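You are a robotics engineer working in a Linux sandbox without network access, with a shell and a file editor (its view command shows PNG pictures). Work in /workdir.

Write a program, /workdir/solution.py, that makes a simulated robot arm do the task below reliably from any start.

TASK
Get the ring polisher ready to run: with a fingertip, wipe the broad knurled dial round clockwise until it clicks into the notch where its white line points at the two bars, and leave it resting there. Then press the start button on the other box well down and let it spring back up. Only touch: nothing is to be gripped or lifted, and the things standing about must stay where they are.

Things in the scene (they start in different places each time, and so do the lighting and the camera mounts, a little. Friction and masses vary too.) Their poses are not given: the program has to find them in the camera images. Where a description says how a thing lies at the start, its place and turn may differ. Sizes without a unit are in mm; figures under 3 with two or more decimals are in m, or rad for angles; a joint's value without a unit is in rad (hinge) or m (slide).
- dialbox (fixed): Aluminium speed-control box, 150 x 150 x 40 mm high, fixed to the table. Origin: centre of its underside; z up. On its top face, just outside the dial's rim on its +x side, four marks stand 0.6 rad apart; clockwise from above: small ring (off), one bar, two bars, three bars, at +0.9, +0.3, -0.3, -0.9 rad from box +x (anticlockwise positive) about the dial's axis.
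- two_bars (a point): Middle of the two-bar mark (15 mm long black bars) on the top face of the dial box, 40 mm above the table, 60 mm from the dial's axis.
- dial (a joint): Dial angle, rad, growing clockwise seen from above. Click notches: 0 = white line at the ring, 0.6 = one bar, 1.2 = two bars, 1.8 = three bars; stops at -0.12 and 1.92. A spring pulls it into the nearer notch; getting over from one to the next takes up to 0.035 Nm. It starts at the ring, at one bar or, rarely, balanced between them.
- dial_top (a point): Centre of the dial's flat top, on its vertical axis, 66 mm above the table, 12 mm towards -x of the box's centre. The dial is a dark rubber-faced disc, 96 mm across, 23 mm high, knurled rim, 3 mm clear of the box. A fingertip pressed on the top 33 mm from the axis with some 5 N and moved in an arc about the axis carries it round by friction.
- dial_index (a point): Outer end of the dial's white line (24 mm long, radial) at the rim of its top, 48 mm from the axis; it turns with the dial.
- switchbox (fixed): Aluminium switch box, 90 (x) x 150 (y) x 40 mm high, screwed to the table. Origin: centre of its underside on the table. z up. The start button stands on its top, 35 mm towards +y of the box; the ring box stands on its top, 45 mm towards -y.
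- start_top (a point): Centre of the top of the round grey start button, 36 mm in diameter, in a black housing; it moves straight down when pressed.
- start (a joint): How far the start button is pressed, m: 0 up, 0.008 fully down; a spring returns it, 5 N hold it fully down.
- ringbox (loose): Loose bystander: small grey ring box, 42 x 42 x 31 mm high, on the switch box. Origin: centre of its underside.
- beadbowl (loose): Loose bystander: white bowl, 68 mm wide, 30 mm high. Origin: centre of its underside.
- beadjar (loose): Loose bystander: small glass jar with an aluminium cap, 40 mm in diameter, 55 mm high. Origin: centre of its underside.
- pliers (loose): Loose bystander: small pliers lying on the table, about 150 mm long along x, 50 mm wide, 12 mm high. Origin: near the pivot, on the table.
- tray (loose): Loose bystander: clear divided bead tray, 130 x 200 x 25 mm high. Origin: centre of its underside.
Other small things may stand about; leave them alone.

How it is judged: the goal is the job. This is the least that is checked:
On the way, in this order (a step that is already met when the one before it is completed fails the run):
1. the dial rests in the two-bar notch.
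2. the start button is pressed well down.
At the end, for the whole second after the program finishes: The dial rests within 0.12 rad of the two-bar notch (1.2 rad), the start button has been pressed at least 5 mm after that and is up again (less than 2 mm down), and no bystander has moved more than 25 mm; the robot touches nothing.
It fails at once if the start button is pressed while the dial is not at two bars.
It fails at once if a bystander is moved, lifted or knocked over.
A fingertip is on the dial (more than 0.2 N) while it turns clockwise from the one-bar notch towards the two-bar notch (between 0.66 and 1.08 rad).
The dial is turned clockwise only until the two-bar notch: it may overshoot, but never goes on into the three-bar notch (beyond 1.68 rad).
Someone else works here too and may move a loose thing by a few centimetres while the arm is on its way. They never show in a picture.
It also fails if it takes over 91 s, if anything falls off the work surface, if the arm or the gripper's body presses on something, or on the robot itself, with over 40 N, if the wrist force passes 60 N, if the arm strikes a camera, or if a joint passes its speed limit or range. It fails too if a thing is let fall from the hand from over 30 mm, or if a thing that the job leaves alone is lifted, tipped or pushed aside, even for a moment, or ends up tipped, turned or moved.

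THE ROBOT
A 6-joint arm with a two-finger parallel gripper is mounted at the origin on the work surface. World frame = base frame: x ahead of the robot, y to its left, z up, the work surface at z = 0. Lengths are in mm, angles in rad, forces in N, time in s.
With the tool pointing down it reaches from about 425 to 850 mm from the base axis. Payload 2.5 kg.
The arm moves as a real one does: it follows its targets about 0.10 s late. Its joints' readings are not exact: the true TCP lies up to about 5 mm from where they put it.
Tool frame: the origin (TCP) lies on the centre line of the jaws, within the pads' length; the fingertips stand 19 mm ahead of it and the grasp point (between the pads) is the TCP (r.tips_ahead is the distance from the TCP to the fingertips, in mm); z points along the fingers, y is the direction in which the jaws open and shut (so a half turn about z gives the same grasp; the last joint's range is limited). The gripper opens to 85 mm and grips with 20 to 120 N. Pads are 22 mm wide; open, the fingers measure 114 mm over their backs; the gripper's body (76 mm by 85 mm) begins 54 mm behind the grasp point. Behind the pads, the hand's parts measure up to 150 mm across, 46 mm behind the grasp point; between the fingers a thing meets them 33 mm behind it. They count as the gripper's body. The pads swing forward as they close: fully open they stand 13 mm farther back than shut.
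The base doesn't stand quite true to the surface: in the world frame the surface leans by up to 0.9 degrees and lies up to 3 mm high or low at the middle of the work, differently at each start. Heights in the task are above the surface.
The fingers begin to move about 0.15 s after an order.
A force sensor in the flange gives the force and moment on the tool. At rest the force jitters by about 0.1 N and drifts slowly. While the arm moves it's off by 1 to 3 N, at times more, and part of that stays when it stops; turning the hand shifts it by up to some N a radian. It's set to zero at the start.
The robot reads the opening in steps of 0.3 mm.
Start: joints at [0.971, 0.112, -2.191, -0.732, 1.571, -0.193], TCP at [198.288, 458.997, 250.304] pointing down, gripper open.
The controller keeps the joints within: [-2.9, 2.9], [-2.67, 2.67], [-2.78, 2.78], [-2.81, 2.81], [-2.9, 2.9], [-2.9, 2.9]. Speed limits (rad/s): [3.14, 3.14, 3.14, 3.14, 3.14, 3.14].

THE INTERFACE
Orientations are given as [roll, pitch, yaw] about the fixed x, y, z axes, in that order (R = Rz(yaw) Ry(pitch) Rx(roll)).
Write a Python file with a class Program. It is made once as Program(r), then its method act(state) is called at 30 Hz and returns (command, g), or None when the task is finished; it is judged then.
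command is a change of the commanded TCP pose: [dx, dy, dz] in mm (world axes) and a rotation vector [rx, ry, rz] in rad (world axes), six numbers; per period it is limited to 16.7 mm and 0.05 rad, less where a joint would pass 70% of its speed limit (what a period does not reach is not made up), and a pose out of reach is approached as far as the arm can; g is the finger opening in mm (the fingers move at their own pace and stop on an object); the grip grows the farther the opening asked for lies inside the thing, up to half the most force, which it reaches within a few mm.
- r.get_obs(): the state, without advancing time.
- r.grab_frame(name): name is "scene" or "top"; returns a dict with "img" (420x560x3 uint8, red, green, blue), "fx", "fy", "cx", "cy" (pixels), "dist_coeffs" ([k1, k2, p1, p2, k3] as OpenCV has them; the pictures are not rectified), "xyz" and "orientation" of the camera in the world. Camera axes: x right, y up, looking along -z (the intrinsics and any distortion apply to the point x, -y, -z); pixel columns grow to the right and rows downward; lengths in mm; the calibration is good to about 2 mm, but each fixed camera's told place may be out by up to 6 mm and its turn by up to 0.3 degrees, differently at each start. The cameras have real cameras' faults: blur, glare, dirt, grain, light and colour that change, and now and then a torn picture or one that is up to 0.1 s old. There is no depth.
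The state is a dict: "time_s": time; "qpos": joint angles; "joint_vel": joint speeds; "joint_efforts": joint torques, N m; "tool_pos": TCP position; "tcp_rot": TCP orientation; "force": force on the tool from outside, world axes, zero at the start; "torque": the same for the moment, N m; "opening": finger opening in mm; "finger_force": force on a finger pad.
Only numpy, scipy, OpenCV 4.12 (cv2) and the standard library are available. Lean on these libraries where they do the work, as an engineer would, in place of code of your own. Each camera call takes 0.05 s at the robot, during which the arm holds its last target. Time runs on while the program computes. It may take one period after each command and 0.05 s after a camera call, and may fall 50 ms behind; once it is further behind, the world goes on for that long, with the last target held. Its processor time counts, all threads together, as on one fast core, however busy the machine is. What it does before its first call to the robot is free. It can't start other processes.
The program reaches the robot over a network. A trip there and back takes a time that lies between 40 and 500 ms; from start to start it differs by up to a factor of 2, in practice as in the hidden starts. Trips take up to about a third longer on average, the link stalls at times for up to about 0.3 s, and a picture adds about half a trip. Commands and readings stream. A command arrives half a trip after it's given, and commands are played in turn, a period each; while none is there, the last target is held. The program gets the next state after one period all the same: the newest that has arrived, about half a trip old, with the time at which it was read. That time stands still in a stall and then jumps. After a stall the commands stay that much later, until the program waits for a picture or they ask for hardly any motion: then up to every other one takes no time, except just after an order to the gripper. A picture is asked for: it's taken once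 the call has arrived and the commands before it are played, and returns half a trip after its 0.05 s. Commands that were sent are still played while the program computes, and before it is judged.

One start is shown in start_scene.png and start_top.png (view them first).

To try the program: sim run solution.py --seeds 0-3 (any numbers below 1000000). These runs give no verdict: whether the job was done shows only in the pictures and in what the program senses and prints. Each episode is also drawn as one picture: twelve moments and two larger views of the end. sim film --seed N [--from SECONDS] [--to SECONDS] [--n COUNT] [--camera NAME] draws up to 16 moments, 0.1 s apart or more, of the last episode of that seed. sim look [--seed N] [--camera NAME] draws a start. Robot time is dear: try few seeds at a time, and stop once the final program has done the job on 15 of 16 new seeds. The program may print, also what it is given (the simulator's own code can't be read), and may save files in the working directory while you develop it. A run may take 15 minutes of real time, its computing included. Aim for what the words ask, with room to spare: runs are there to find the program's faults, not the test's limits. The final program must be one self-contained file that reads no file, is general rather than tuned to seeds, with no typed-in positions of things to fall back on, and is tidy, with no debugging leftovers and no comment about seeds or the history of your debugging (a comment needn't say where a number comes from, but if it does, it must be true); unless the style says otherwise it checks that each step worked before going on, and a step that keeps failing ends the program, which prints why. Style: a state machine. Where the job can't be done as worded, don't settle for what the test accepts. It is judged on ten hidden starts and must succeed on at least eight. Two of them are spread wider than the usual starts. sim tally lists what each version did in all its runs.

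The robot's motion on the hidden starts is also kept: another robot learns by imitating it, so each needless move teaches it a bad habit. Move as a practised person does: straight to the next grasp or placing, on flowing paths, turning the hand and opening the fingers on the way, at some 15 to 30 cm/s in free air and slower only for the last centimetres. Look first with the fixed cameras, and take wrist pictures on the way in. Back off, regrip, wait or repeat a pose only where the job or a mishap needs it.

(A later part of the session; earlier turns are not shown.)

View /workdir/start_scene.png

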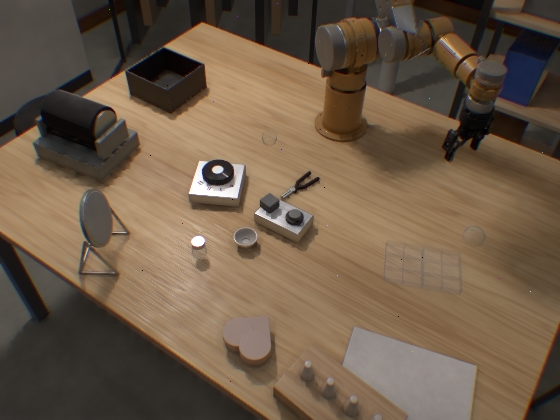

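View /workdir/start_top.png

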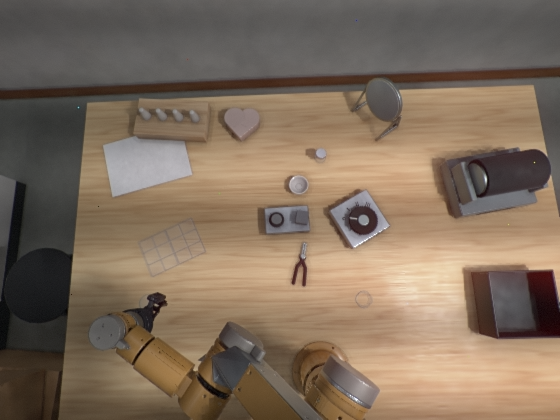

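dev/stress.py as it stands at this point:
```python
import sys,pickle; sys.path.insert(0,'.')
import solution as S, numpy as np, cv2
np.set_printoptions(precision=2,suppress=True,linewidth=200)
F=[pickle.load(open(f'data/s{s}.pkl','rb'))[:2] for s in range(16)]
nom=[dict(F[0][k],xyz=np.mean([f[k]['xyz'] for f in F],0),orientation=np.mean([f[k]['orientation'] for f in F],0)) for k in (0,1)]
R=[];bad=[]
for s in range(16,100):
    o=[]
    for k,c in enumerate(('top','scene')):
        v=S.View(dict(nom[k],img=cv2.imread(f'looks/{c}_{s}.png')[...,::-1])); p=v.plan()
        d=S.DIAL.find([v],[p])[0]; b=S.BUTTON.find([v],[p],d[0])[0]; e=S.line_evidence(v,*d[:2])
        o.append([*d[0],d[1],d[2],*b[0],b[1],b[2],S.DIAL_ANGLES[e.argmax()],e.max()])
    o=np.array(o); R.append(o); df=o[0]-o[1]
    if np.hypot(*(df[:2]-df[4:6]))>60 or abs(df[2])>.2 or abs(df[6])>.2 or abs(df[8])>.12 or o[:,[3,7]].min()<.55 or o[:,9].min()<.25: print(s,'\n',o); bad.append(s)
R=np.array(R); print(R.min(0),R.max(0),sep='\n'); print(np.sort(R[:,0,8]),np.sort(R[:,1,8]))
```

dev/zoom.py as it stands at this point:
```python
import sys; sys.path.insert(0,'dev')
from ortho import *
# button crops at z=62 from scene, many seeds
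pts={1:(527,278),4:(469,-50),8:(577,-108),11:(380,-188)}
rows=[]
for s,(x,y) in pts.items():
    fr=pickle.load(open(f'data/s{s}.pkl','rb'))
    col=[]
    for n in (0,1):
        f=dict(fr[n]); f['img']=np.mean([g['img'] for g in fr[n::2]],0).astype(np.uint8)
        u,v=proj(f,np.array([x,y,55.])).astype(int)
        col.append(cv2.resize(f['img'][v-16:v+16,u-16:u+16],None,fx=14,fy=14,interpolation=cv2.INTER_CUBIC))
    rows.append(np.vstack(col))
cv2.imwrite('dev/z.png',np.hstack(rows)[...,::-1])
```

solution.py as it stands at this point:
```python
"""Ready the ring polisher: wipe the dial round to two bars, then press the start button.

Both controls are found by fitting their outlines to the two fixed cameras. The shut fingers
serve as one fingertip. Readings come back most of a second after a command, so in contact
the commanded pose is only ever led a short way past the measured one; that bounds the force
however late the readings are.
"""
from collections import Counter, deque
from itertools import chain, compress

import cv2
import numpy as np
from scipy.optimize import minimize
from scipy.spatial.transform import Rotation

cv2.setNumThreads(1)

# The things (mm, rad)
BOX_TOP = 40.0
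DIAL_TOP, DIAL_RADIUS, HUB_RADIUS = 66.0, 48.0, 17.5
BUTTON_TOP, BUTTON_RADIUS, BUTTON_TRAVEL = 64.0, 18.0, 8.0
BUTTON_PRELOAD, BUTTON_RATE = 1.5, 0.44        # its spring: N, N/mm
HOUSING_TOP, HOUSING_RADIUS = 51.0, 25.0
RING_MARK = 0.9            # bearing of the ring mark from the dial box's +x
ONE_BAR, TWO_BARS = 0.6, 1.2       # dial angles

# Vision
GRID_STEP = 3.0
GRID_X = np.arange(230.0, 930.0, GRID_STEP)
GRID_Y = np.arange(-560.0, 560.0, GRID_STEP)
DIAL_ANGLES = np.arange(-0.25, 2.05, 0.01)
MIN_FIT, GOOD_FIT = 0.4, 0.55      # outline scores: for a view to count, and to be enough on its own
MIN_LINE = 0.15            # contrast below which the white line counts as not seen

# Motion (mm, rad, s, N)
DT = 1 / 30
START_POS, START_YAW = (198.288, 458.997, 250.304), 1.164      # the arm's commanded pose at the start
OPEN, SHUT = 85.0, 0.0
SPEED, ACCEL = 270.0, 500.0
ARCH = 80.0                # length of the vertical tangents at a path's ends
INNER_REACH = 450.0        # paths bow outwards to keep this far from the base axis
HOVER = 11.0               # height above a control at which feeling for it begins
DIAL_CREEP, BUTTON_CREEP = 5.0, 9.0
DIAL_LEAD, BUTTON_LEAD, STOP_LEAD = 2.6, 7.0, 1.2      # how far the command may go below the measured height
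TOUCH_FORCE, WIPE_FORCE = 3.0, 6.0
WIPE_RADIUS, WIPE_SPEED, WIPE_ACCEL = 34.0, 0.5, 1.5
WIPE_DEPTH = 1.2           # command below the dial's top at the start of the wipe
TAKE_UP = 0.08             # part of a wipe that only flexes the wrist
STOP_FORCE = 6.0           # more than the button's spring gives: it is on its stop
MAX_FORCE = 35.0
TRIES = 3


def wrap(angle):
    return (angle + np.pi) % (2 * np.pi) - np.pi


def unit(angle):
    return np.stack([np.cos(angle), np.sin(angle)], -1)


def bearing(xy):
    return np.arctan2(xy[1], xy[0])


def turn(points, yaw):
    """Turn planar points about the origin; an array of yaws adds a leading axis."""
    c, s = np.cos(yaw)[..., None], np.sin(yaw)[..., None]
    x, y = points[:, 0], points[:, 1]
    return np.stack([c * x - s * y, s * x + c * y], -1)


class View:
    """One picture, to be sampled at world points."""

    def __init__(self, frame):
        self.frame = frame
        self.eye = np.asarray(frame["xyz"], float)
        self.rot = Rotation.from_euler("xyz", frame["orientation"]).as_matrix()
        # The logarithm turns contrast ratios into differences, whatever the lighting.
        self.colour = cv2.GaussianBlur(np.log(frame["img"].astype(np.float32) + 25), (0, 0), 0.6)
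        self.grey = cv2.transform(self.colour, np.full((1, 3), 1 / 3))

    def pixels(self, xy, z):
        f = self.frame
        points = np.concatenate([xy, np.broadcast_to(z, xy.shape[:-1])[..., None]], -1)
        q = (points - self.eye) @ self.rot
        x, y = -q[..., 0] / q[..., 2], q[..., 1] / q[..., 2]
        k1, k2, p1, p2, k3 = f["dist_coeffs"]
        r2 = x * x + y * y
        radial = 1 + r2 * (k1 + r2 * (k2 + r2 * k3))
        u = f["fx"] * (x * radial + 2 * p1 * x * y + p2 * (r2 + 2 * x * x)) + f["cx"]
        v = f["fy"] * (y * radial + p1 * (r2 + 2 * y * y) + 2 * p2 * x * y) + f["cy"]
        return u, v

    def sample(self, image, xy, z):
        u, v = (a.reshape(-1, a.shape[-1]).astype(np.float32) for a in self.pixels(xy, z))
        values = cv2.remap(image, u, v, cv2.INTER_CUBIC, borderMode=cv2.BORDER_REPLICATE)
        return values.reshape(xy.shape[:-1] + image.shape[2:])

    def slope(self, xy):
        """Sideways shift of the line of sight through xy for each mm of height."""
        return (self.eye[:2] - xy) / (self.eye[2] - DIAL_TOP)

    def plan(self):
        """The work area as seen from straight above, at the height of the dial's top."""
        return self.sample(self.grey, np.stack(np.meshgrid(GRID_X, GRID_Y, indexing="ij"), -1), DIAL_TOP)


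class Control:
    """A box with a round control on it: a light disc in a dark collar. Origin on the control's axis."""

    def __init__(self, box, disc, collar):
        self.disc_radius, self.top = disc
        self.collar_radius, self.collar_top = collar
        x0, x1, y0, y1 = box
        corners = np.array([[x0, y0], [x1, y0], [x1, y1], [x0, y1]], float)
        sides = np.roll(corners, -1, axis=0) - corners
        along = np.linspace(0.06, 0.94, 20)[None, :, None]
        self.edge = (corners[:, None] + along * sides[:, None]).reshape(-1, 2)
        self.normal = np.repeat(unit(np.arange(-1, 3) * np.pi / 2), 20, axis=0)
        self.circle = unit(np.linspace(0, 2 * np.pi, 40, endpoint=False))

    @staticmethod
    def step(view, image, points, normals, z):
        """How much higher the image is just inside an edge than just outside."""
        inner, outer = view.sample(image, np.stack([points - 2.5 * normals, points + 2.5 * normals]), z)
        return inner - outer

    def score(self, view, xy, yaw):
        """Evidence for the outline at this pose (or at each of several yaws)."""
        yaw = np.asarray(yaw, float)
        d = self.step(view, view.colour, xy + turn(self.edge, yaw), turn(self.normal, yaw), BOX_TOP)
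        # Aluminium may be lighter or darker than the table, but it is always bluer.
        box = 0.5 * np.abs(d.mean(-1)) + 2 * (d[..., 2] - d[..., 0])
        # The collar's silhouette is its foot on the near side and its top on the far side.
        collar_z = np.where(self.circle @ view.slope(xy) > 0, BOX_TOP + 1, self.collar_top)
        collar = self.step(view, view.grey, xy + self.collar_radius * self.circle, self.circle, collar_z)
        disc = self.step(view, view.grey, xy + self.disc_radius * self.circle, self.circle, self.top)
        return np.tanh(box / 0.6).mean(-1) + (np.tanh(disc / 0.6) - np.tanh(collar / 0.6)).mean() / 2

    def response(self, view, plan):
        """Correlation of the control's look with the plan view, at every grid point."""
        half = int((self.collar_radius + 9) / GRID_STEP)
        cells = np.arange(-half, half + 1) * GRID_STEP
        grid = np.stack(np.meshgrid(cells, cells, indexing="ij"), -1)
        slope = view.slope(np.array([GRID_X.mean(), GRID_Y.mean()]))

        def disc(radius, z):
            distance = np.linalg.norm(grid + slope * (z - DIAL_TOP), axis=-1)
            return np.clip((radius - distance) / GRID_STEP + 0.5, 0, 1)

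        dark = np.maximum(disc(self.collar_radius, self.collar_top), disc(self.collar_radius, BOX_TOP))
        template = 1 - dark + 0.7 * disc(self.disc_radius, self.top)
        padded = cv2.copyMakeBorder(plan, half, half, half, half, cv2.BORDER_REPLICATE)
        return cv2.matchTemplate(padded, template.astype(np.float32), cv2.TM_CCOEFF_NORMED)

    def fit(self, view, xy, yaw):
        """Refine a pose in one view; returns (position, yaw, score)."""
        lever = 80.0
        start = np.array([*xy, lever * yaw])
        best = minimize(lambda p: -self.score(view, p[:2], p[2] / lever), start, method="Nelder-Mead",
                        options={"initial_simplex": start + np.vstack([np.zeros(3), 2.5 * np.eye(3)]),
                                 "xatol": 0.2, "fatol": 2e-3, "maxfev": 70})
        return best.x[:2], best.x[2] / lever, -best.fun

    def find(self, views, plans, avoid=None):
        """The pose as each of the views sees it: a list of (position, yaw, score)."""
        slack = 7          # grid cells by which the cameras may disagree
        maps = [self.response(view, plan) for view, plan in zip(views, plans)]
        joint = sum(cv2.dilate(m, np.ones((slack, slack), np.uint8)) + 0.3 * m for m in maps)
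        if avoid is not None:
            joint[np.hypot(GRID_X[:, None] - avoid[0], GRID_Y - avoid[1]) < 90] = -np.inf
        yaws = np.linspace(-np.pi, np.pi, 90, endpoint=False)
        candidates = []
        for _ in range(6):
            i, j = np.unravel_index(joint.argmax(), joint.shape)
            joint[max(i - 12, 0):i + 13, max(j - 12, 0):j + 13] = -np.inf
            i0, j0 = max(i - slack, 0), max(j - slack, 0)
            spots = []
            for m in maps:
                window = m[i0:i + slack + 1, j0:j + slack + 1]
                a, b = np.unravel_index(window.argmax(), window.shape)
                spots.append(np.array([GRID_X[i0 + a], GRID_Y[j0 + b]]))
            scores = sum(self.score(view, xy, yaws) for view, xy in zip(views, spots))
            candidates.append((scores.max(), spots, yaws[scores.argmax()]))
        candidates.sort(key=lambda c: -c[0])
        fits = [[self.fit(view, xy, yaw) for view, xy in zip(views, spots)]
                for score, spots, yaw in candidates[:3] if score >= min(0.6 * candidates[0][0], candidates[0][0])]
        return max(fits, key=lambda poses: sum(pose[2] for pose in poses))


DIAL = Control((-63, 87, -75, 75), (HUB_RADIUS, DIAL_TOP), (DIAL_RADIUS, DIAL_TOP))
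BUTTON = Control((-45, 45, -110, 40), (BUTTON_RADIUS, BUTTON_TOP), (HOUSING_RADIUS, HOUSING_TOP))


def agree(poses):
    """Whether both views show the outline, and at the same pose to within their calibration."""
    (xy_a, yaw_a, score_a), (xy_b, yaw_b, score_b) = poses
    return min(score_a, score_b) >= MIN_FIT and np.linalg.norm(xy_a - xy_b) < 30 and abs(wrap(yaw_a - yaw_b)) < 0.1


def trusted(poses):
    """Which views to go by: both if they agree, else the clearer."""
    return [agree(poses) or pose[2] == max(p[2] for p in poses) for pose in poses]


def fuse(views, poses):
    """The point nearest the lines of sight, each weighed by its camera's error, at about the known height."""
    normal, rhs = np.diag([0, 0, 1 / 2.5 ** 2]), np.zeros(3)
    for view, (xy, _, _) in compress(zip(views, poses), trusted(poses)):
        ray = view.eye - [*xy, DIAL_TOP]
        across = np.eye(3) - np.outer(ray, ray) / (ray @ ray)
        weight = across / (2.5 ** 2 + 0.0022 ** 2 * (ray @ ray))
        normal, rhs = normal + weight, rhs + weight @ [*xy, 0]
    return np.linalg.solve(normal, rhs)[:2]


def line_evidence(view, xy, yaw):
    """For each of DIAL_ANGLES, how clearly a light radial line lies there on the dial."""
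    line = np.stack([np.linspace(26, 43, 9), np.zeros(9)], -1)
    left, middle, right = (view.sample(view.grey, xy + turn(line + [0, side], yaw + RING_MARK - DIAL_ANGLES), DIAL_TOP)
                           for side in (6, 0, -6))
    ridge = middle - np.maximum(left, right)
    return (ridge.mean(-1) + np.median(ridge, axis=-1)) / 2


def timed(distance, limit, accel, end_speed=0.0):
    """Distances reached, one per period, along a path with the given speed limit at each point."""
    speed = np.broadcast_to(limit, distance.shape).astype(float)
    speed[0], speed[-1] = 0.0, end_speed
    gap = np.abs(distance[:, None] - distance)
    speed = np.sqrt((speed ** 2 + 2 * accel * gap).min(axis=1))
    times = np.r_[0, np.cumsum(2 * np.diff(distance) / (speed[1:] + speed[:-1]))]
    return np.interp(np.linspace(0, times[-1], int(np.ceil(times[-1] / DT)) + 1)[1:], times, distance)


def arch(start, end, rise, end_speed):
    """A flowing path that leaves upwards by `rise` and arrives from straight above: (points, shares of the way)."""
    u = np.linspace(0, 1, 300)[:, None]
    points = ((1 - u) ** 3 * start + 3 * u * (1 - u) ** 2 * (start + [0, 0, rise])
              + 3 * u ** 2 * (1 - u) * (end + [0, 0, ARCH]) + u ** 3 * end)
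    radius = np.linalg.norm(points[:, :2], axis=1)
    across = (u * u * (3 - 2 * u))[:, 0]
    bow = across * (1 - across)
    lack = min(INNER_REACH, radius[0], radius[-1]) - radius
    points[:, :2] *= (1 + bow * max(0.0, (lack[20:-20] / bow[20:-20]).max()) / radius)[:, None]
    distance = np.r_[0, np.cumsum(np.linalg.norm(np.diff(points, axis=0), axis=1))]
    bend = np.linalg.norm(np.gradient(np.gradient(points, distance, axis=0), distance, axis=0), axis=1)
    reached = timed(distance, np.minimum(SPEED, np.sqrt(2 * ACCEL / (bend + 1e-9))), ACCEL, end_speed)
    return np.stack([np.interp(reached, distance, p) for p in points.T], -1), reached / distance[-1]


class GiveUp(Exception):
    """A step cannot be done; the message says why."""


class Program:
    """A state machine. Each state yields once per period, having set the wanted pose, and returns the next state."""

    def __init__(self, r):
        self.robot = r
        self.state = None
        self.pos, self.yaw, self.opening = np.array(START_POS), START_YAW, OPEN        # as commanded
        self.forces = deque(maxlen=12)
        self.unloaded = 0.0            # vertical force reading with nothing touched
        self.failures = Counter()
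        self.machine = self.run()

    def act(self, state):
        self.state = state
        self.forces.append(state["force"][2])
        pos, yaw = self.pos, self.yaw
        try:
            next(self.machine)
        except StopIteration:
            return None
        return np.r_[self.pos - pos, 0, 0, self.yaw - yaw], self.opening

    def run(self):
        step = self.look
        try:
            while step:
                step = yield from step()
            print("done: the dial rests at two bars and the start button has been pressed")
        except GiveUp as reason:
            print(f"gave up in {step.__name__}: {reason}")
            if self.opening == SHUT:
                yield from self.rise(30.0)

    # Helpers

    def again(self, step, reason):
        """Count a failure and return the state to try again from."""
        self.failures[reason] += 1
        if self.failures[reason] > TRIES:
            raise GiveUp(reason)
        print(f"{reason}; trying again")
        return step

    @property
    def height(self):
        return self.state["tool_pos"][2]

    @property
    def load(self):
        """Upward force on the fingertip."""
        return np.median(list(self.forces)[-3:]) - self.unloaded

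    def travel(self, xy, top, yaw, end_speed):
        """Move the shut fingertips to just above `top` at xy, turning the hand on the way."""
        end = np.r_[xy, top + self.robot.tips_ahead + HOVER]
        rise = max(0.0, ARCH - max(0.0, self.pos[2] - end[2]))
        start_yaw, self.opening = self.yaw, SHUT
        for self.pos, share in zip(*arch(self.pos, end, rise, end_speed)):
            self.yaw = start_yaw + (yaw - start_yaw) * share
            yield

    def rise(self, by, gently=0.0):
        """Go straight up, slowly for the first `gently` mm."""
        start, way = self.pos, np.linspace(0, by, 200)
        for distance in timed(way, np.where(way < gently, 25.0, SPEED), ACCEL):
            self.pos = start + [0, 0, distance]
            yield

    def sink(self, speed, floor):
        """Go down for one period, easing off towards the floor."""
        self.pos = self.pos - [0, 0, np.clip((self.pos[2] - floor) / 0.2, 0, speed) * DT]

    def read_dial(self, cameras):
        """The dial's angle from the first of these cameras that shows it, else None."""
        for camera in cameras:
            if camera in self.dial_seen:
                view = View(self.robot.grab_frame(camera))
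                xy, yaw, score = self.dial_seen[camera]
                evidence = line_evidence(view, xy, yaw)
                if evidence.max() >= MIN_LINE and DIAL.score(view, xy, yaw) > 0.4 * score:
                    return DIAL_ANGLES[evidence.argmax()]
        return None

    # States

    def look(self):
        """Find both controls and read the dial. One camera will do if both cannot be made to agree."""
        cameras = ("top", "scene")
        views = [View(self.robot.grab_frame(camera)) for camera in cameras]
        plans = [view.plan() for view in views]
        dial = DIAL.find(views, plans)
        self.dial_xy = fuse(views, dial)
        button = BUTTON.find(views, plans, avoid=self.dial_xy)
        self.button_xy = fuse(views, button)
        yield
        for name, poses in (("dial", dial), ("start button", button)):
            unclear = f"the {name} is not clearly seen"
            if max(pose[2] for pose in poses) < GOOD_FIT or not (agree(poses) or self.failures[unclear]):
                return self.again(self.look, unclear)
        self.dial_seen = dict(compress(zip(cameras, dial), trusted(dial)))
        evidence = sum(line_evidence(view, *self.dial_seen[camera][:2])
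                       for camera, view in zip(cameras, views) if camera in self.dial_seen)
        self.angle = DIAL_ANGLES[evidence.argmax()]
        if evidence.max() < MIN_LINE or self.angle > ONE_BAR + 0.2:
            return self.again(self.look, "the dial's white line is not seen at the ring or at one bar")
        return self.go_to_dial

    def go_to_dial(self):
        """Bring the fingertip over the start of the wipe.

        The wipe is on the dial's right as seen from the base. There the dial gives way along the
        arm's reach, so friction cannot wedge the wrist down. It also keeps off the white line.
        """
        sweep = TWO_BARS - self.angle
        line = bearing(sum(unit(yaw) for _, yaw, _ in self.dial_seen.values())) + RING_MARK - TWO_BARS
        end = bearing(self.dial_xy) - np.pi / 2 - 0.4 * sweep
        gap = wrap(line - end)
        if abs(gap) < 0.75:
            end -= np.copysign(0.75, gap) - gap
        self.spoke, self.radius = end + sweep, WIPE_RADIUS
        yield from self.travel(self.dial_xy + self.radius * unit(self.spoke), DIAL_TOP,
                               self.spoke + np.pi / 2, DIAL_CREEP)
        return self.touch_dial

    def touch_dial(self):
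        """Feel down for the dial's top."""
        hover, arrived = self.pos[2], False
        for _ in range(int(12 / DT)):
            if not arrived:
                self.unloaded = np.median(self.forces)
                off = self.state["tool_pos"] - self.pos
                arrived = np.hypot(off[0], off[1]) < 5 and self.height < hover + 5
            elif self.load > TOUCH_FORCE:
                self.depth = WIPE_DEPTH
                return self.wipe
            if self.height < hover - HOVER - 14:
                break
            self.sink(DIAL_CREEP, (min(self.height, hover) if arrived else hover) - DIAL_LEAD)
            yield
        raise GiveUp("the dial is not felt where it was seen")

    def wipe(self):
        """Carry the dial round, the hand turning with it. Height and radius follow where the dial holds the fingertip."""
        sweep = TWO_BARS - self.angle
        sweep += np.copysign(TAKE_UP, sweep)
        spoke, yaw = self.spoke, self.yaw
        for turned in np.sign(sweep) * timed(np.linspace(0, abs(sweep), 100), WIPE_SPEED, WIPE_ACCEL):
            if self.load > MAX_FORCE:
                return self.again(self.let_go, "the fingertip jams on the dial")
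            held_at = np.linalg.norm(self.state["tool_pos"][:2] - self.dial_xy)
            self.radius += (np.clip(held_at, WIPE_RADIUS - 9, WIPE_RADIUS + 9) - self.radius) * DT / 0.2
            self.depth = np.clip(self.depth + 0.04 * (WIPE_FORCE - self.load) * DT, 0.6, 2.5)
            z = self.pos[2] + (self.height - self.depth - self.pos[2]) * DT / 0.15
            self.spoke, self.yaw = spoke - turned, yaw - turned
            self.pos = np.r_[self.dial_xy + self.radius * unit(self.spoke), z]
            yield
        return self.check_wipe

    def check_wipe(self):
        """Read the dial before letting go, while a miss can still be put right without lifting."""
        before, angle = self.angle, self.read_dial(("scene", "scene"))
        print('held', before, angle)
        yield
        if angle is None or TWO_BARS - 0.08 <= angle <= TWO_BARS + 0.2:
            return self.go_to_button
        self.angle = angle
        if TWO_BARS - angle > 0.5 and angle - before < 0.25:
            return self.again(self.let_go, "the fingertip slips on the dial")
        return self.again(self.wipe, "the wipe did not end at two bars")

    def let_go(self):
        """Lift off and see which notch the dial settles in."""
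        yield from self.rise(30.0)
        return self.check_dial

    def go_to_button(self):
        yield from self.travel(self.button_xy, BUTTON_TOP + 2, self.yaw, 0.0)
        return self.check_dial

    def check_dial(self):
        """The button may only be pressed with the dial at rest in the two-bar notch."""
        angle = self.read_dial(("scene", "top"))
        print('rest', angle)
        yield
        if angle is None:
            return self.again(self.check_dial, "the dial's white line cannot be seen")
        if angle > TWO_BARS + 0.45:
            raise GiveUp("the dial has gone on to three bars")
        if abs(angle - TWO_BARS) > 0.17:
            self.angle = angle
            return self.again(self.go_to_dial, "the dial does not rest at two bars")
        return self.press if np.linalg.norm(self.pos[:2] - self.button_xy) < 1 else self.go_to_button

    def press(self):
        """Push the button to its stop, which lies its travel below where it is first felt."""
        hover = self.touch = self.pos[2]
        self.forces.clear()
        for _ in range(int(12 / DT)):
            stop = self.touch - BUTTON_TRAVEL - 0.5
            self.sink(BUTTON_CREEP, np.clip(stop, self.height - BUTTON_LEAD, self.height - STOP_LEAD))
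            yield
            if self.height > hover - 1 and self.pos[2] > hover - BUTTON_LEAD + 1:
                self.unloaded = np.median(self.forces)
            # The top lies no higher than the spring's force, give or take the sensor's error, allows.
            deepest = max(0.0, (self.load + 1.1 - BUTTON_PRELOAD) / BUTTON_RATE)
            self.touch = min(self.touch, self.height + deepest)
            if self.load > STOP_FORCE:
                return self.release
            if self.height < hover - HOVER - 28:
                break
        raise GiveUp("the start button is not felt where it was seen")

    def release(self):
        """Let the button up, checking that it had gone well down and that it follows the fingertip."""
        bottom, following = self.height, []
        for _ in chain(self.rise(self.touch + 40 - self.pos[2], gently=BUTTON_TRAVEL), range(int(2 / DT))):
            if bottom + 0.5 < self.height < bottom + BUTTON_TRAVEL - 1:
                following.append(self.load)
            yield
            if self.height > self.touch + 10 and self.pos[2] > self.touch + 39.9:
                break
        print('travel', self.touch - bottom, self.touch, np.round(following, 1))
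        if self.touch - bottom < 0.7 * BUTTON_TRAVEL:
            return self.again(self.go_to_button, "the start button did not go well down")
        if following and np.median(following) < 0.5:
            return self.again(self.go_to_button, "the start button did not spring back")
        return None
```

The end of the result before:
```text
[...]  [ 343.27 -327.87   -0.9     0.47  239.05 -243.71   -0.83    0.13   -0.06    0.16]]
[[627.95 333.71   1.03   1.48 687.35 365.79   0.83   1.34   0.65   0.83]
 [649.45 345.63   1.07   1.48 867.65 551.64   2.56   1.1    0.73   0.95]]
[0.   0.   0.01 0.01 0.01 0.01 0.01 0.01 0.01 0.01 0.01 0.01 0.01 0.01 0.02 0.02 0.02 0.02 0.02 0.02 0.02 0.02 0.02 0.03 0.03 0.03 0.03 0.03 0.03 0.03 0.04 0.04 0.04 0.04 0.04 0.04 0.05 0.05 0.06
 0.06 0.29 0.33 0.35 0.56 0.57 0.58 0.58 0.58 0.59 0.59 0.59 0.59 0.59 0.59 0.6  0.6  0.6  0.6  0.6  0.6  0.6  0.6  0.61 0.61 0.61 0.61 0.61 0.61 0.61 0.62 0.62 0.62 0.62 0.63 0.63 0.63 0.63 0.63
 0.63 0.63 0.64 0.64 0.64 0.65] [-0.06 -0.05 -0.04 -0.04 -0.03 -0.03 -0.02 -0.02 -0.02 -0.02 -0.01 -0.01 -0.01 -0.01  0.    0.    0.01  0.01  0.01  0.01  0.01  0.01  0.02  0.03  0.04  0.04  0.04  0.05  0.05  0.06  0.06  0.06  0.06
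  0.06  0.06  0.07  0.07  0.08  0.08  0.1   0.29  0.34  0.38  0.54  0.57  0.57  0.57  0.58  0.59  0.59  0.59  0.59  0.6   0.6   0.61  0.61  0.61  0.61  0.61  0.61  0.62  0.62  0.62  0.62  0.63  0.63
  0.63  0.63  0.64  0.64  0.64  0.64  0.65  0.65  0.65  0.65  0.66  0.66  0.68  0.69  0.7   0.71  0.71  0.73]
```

```bash
cd /workdir; cat >> dev/stress.py <<'E'
T=R[:,0]; ids=np.arange(16,100)
rd=np.hypot(T[:,0],T[:,1]); rb=np.hypot(T[:,4],T[:,5])
print('dial r',[(int(ids[i]),int(rd[i])) for i in rd.argsort()[[0,1,2,-1]]],'button r',[(int(ids[i]),int(rb[i])) for i in rb.argsort()[[0,1,2,-2,-1]]])
eye=nom[1]['xyz']; gap=[]
for t in T:
    ray=t[:2]+np.linspace(0,.38,20)[:,None]*(eye[:2]-t[:2]); arm=np.linspace(.6,1,10)[:,None]*t[4:6]
    gap.append(np.linalg.norm(ray[:,None]-arm,axis=2).min())
gap=np.array(gap); print([(int(ids[i]),int(gap[i])) for i in gap.argsort()[:25]])
ims=[]
for s,k in [(16,1),(95,1),(81,1),(82,0),(88,0),(97,0)]:
    c=('top','scene')[k]; v=S.View(dict(nom[k],img=cv2.imread(f'looks/{c}_{s}.png')[...,::-1].copy()))
    g=np.arange(-120,120,.85); ims.append(v.sample(v.frame['img'],R[s-16,k,:2]+np.stack(np.meshgrid(g,-g),-1),66.))
cv2.imwrite('dev/z.png',np.hstack(ims)[...,::-1])
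E
python3 dev/stress.py | tail -2
```

View /workdir/dev/z.png

```text
dial r [(19, 415), (77, 436), (34, 451), (84, 678)] button r [(74, 466), (35, 468), (65, 474), (87, 721), (82, 733)]
[(77, 65), (22, 119), (73, 158), (95, 166), (16, 176), (80, 180), (39, 186), (86, 187), (63, 191), (40, 193), (31, 194), (74, 205), (72, 205), (33, 210), (44, 211), (60, 217), (20, 220), (81, 223), (24, 224), (67, 234), (62, 237), (65, 238), (47, 238), (17, 239), (69, 243)]
```

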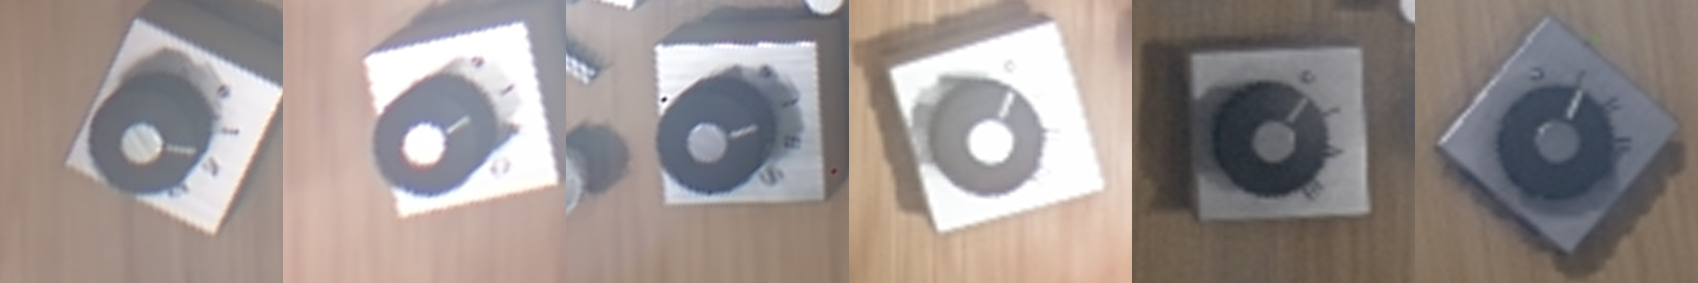

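```bash
cd /workdir; python3 - <<'E'
s=open('solution.py').read()
def rep(a,b):
    global s
    assert s.count(a)==1,a
    s=s.replace(a,b)
rep("MIN_LINE = 0.15 ","MIN_LINE = 0.06 ")
rep('''def line_evidence(view, xy, yaw):''','''def on_hub(view, pose):
    """The dial's pose with its position moved to the middle of the hub, which the white line radiates from."""
    xy, yaw, score = pose
    shifts = np.arange(-4, 4.1, 0.4)
    centres = xy + np.stack(np.meshgrid(shifts, shifts), -1).reshape(-1, 1, 2)
    edge = DIAL.step(view, view.grey, centres + HUB_RADIUS * DIAL.circle, DIAL.circle, DIAL_TOP)
    return centres[edge.mean(-1).argmax(), 0], yaw, score


def line_evidence(view, xy, yaw):''')
rep('''def timed(''','''def line_angle(evidence):
    """The dial angle, if one stands out clearly; else None."""
    angle = DIAL_ANGLES[evidence.argmax()]
    rival = evidence[np.abs(DIAL_ANGLES - angle) > 0.25].max()
    return angle if evidence.max() > max(MIN_LINE, 2 * rival) else None


def timed(''')
rep('''                evidence = line_evidence(view, xy, yaw)
                if evidence.max() >= MIN_LINE and DIAL.score(view, xy, yaw) > 0.4 * score:
                    return DIAL_ANGLES[evidence.argmax()]
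        return None
''','''                angle = line_angle(line_evidence(view, xy, yaw))
                if angle is not None and DIAL.score(view, xy, yaw) > 0.3 * score:
                    return angle
        return None

    def button_hides_dial(self):
        """Whether the arm, when over the button, may stand in the scene camera's view of the dial."""
        rise = np.linspace(0, 450, 20)[:, None, None]
        sight = self.dial_xy + rise * self.scene_slope
        arm = np.linspace(0.6, 1, 10)[:, None] * self.button_xy
        return np.linalg.norm(sight - arm, axis=-1).min() < 130
''')
rep('''        self.dial_seen = dict(compress(zip(cameras, dial), trusted(dial)))
''','''        self.dial_seen = {camera: on_hub(view, pose)
                          for camera, view, pose in compress(zip(cameras, views, dial), trusted(dial))}
        self.scene_slope = views[1].slope(self.dial_xy)
''')
rep('''        self.angle = DIAL_ANGLES[evidence.argmax()]
        if evidence.max() < MIN_LINE or self.angle''','''        self.angle = line_angle(evidence)
        if self.angle is None or self.angle''')
rep('''TWO_BARS + 0.2:
            return self.go_to_button''','''TWO_BARS + 0.2:
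            return self.let_go if self.button_hides_dial() else self.go_to_button''')
rep('''        yield from self.travel(self.button_xy, BUTTON_TOP + 2, self.yaw, 0.0)
        return self.check_dial''','''        yield from self.travel(self.button_xy, BUTTON_TOP + 2, self.yaw, 0.0)
        return self.press if self.dial_set else self.check_dial''')
rep('''        return self.press if np.linalg''','''        self.dial_set = True
        return self.press if np.linalg''')
rep('''        self.failures = Counter()
''','''        self.dial_set = False          # the dial has been seen at rest at two bars
        self.failures = Counter()
''')
a=s.index("        hover = self.touch = self.pos[2]"); b=s.index("            # The top lies no")
s=s[:a]+'''        hover = self.touch = self.pos[2]
        for _ in range(int(2 / DT)):
            if self.height < hover + 3:
                break
            yield
        self.forces.clear()
        for _ in range(int(12 / DT)):
            stop = self.touch - BUTTON_TRAVEL - 0.5
            self.sink(BUTTON_CREEP, np.clip(stop, self.height - BUTTON_LEAD, self.height - STOP_LEAD))
            yield
            if self.height > hover - 1 and self.pos[2] > hover - BUTTON_LEAD + 1:
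                self.unloaded = np.median(self.forces)
'''+s[b:]
open('solution.py','w').write(s)
E
cat > dev/hub.py <<'E'
import sys,pickle; sys.path.insert(0,'.')
import solution as S, numpy as np, cv2
np.set_printoptions(precision=3,suppress=True,linewidth=200)
F=[pickle.load(open(f'data/s{s}.pkl','rb'))[:2] for s in range(16)]
nom=[dict(F[0][k],xyz=np.mean([f[k]['xyz'] for f in F],0),orientation=np.mean([f[k]['orientation'] for f in F],0)) for k in (0,1)]
F+=[[dict(nom[k],img=cv2.imread(f'looks/{c}_{s}.png')[...,::-1]) for k,c in enumerate(('top','scene'))] for s in range(16,100)]
E=[]
for fr in F:
    o=[]
    for f in fr:
        v=S.View(f); d=S.DIAL.find([v],[v.plan()])[0]; h=S.on_hub(v,d)
        o+=[S.line_angle(S.line_evidence(v,*x[:2])) for x in (d,h)]+[S.DIAL.score(v,*h[:2])/d[2]]
    E.append(o)
E=np.array(E,float); print(np.isnan(E).sum(0), E[:,[2,5]].min(0)); E=E[abs(E[:,0]-.3)>.15][:,[0,1,3,4]]; E=(E+.3)%.6-.3
for X in (E[:14],E): print(X.mean(0),X.std(0),abs(X).max(0))
E
python3 dev/hub.py
```

```text
[0 0 0 0 0 0] [0.95  0.873]
[0.006 0.006 0.014 0.013] [0.027 0.023 0.033 0.022] [0.06 0.06 0.09 0.04]
[0.015 0.013 0.022 0.011] [0.021 0.023 0.04  0.032] [0.06 0.06 0.13 0.1 ]
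```

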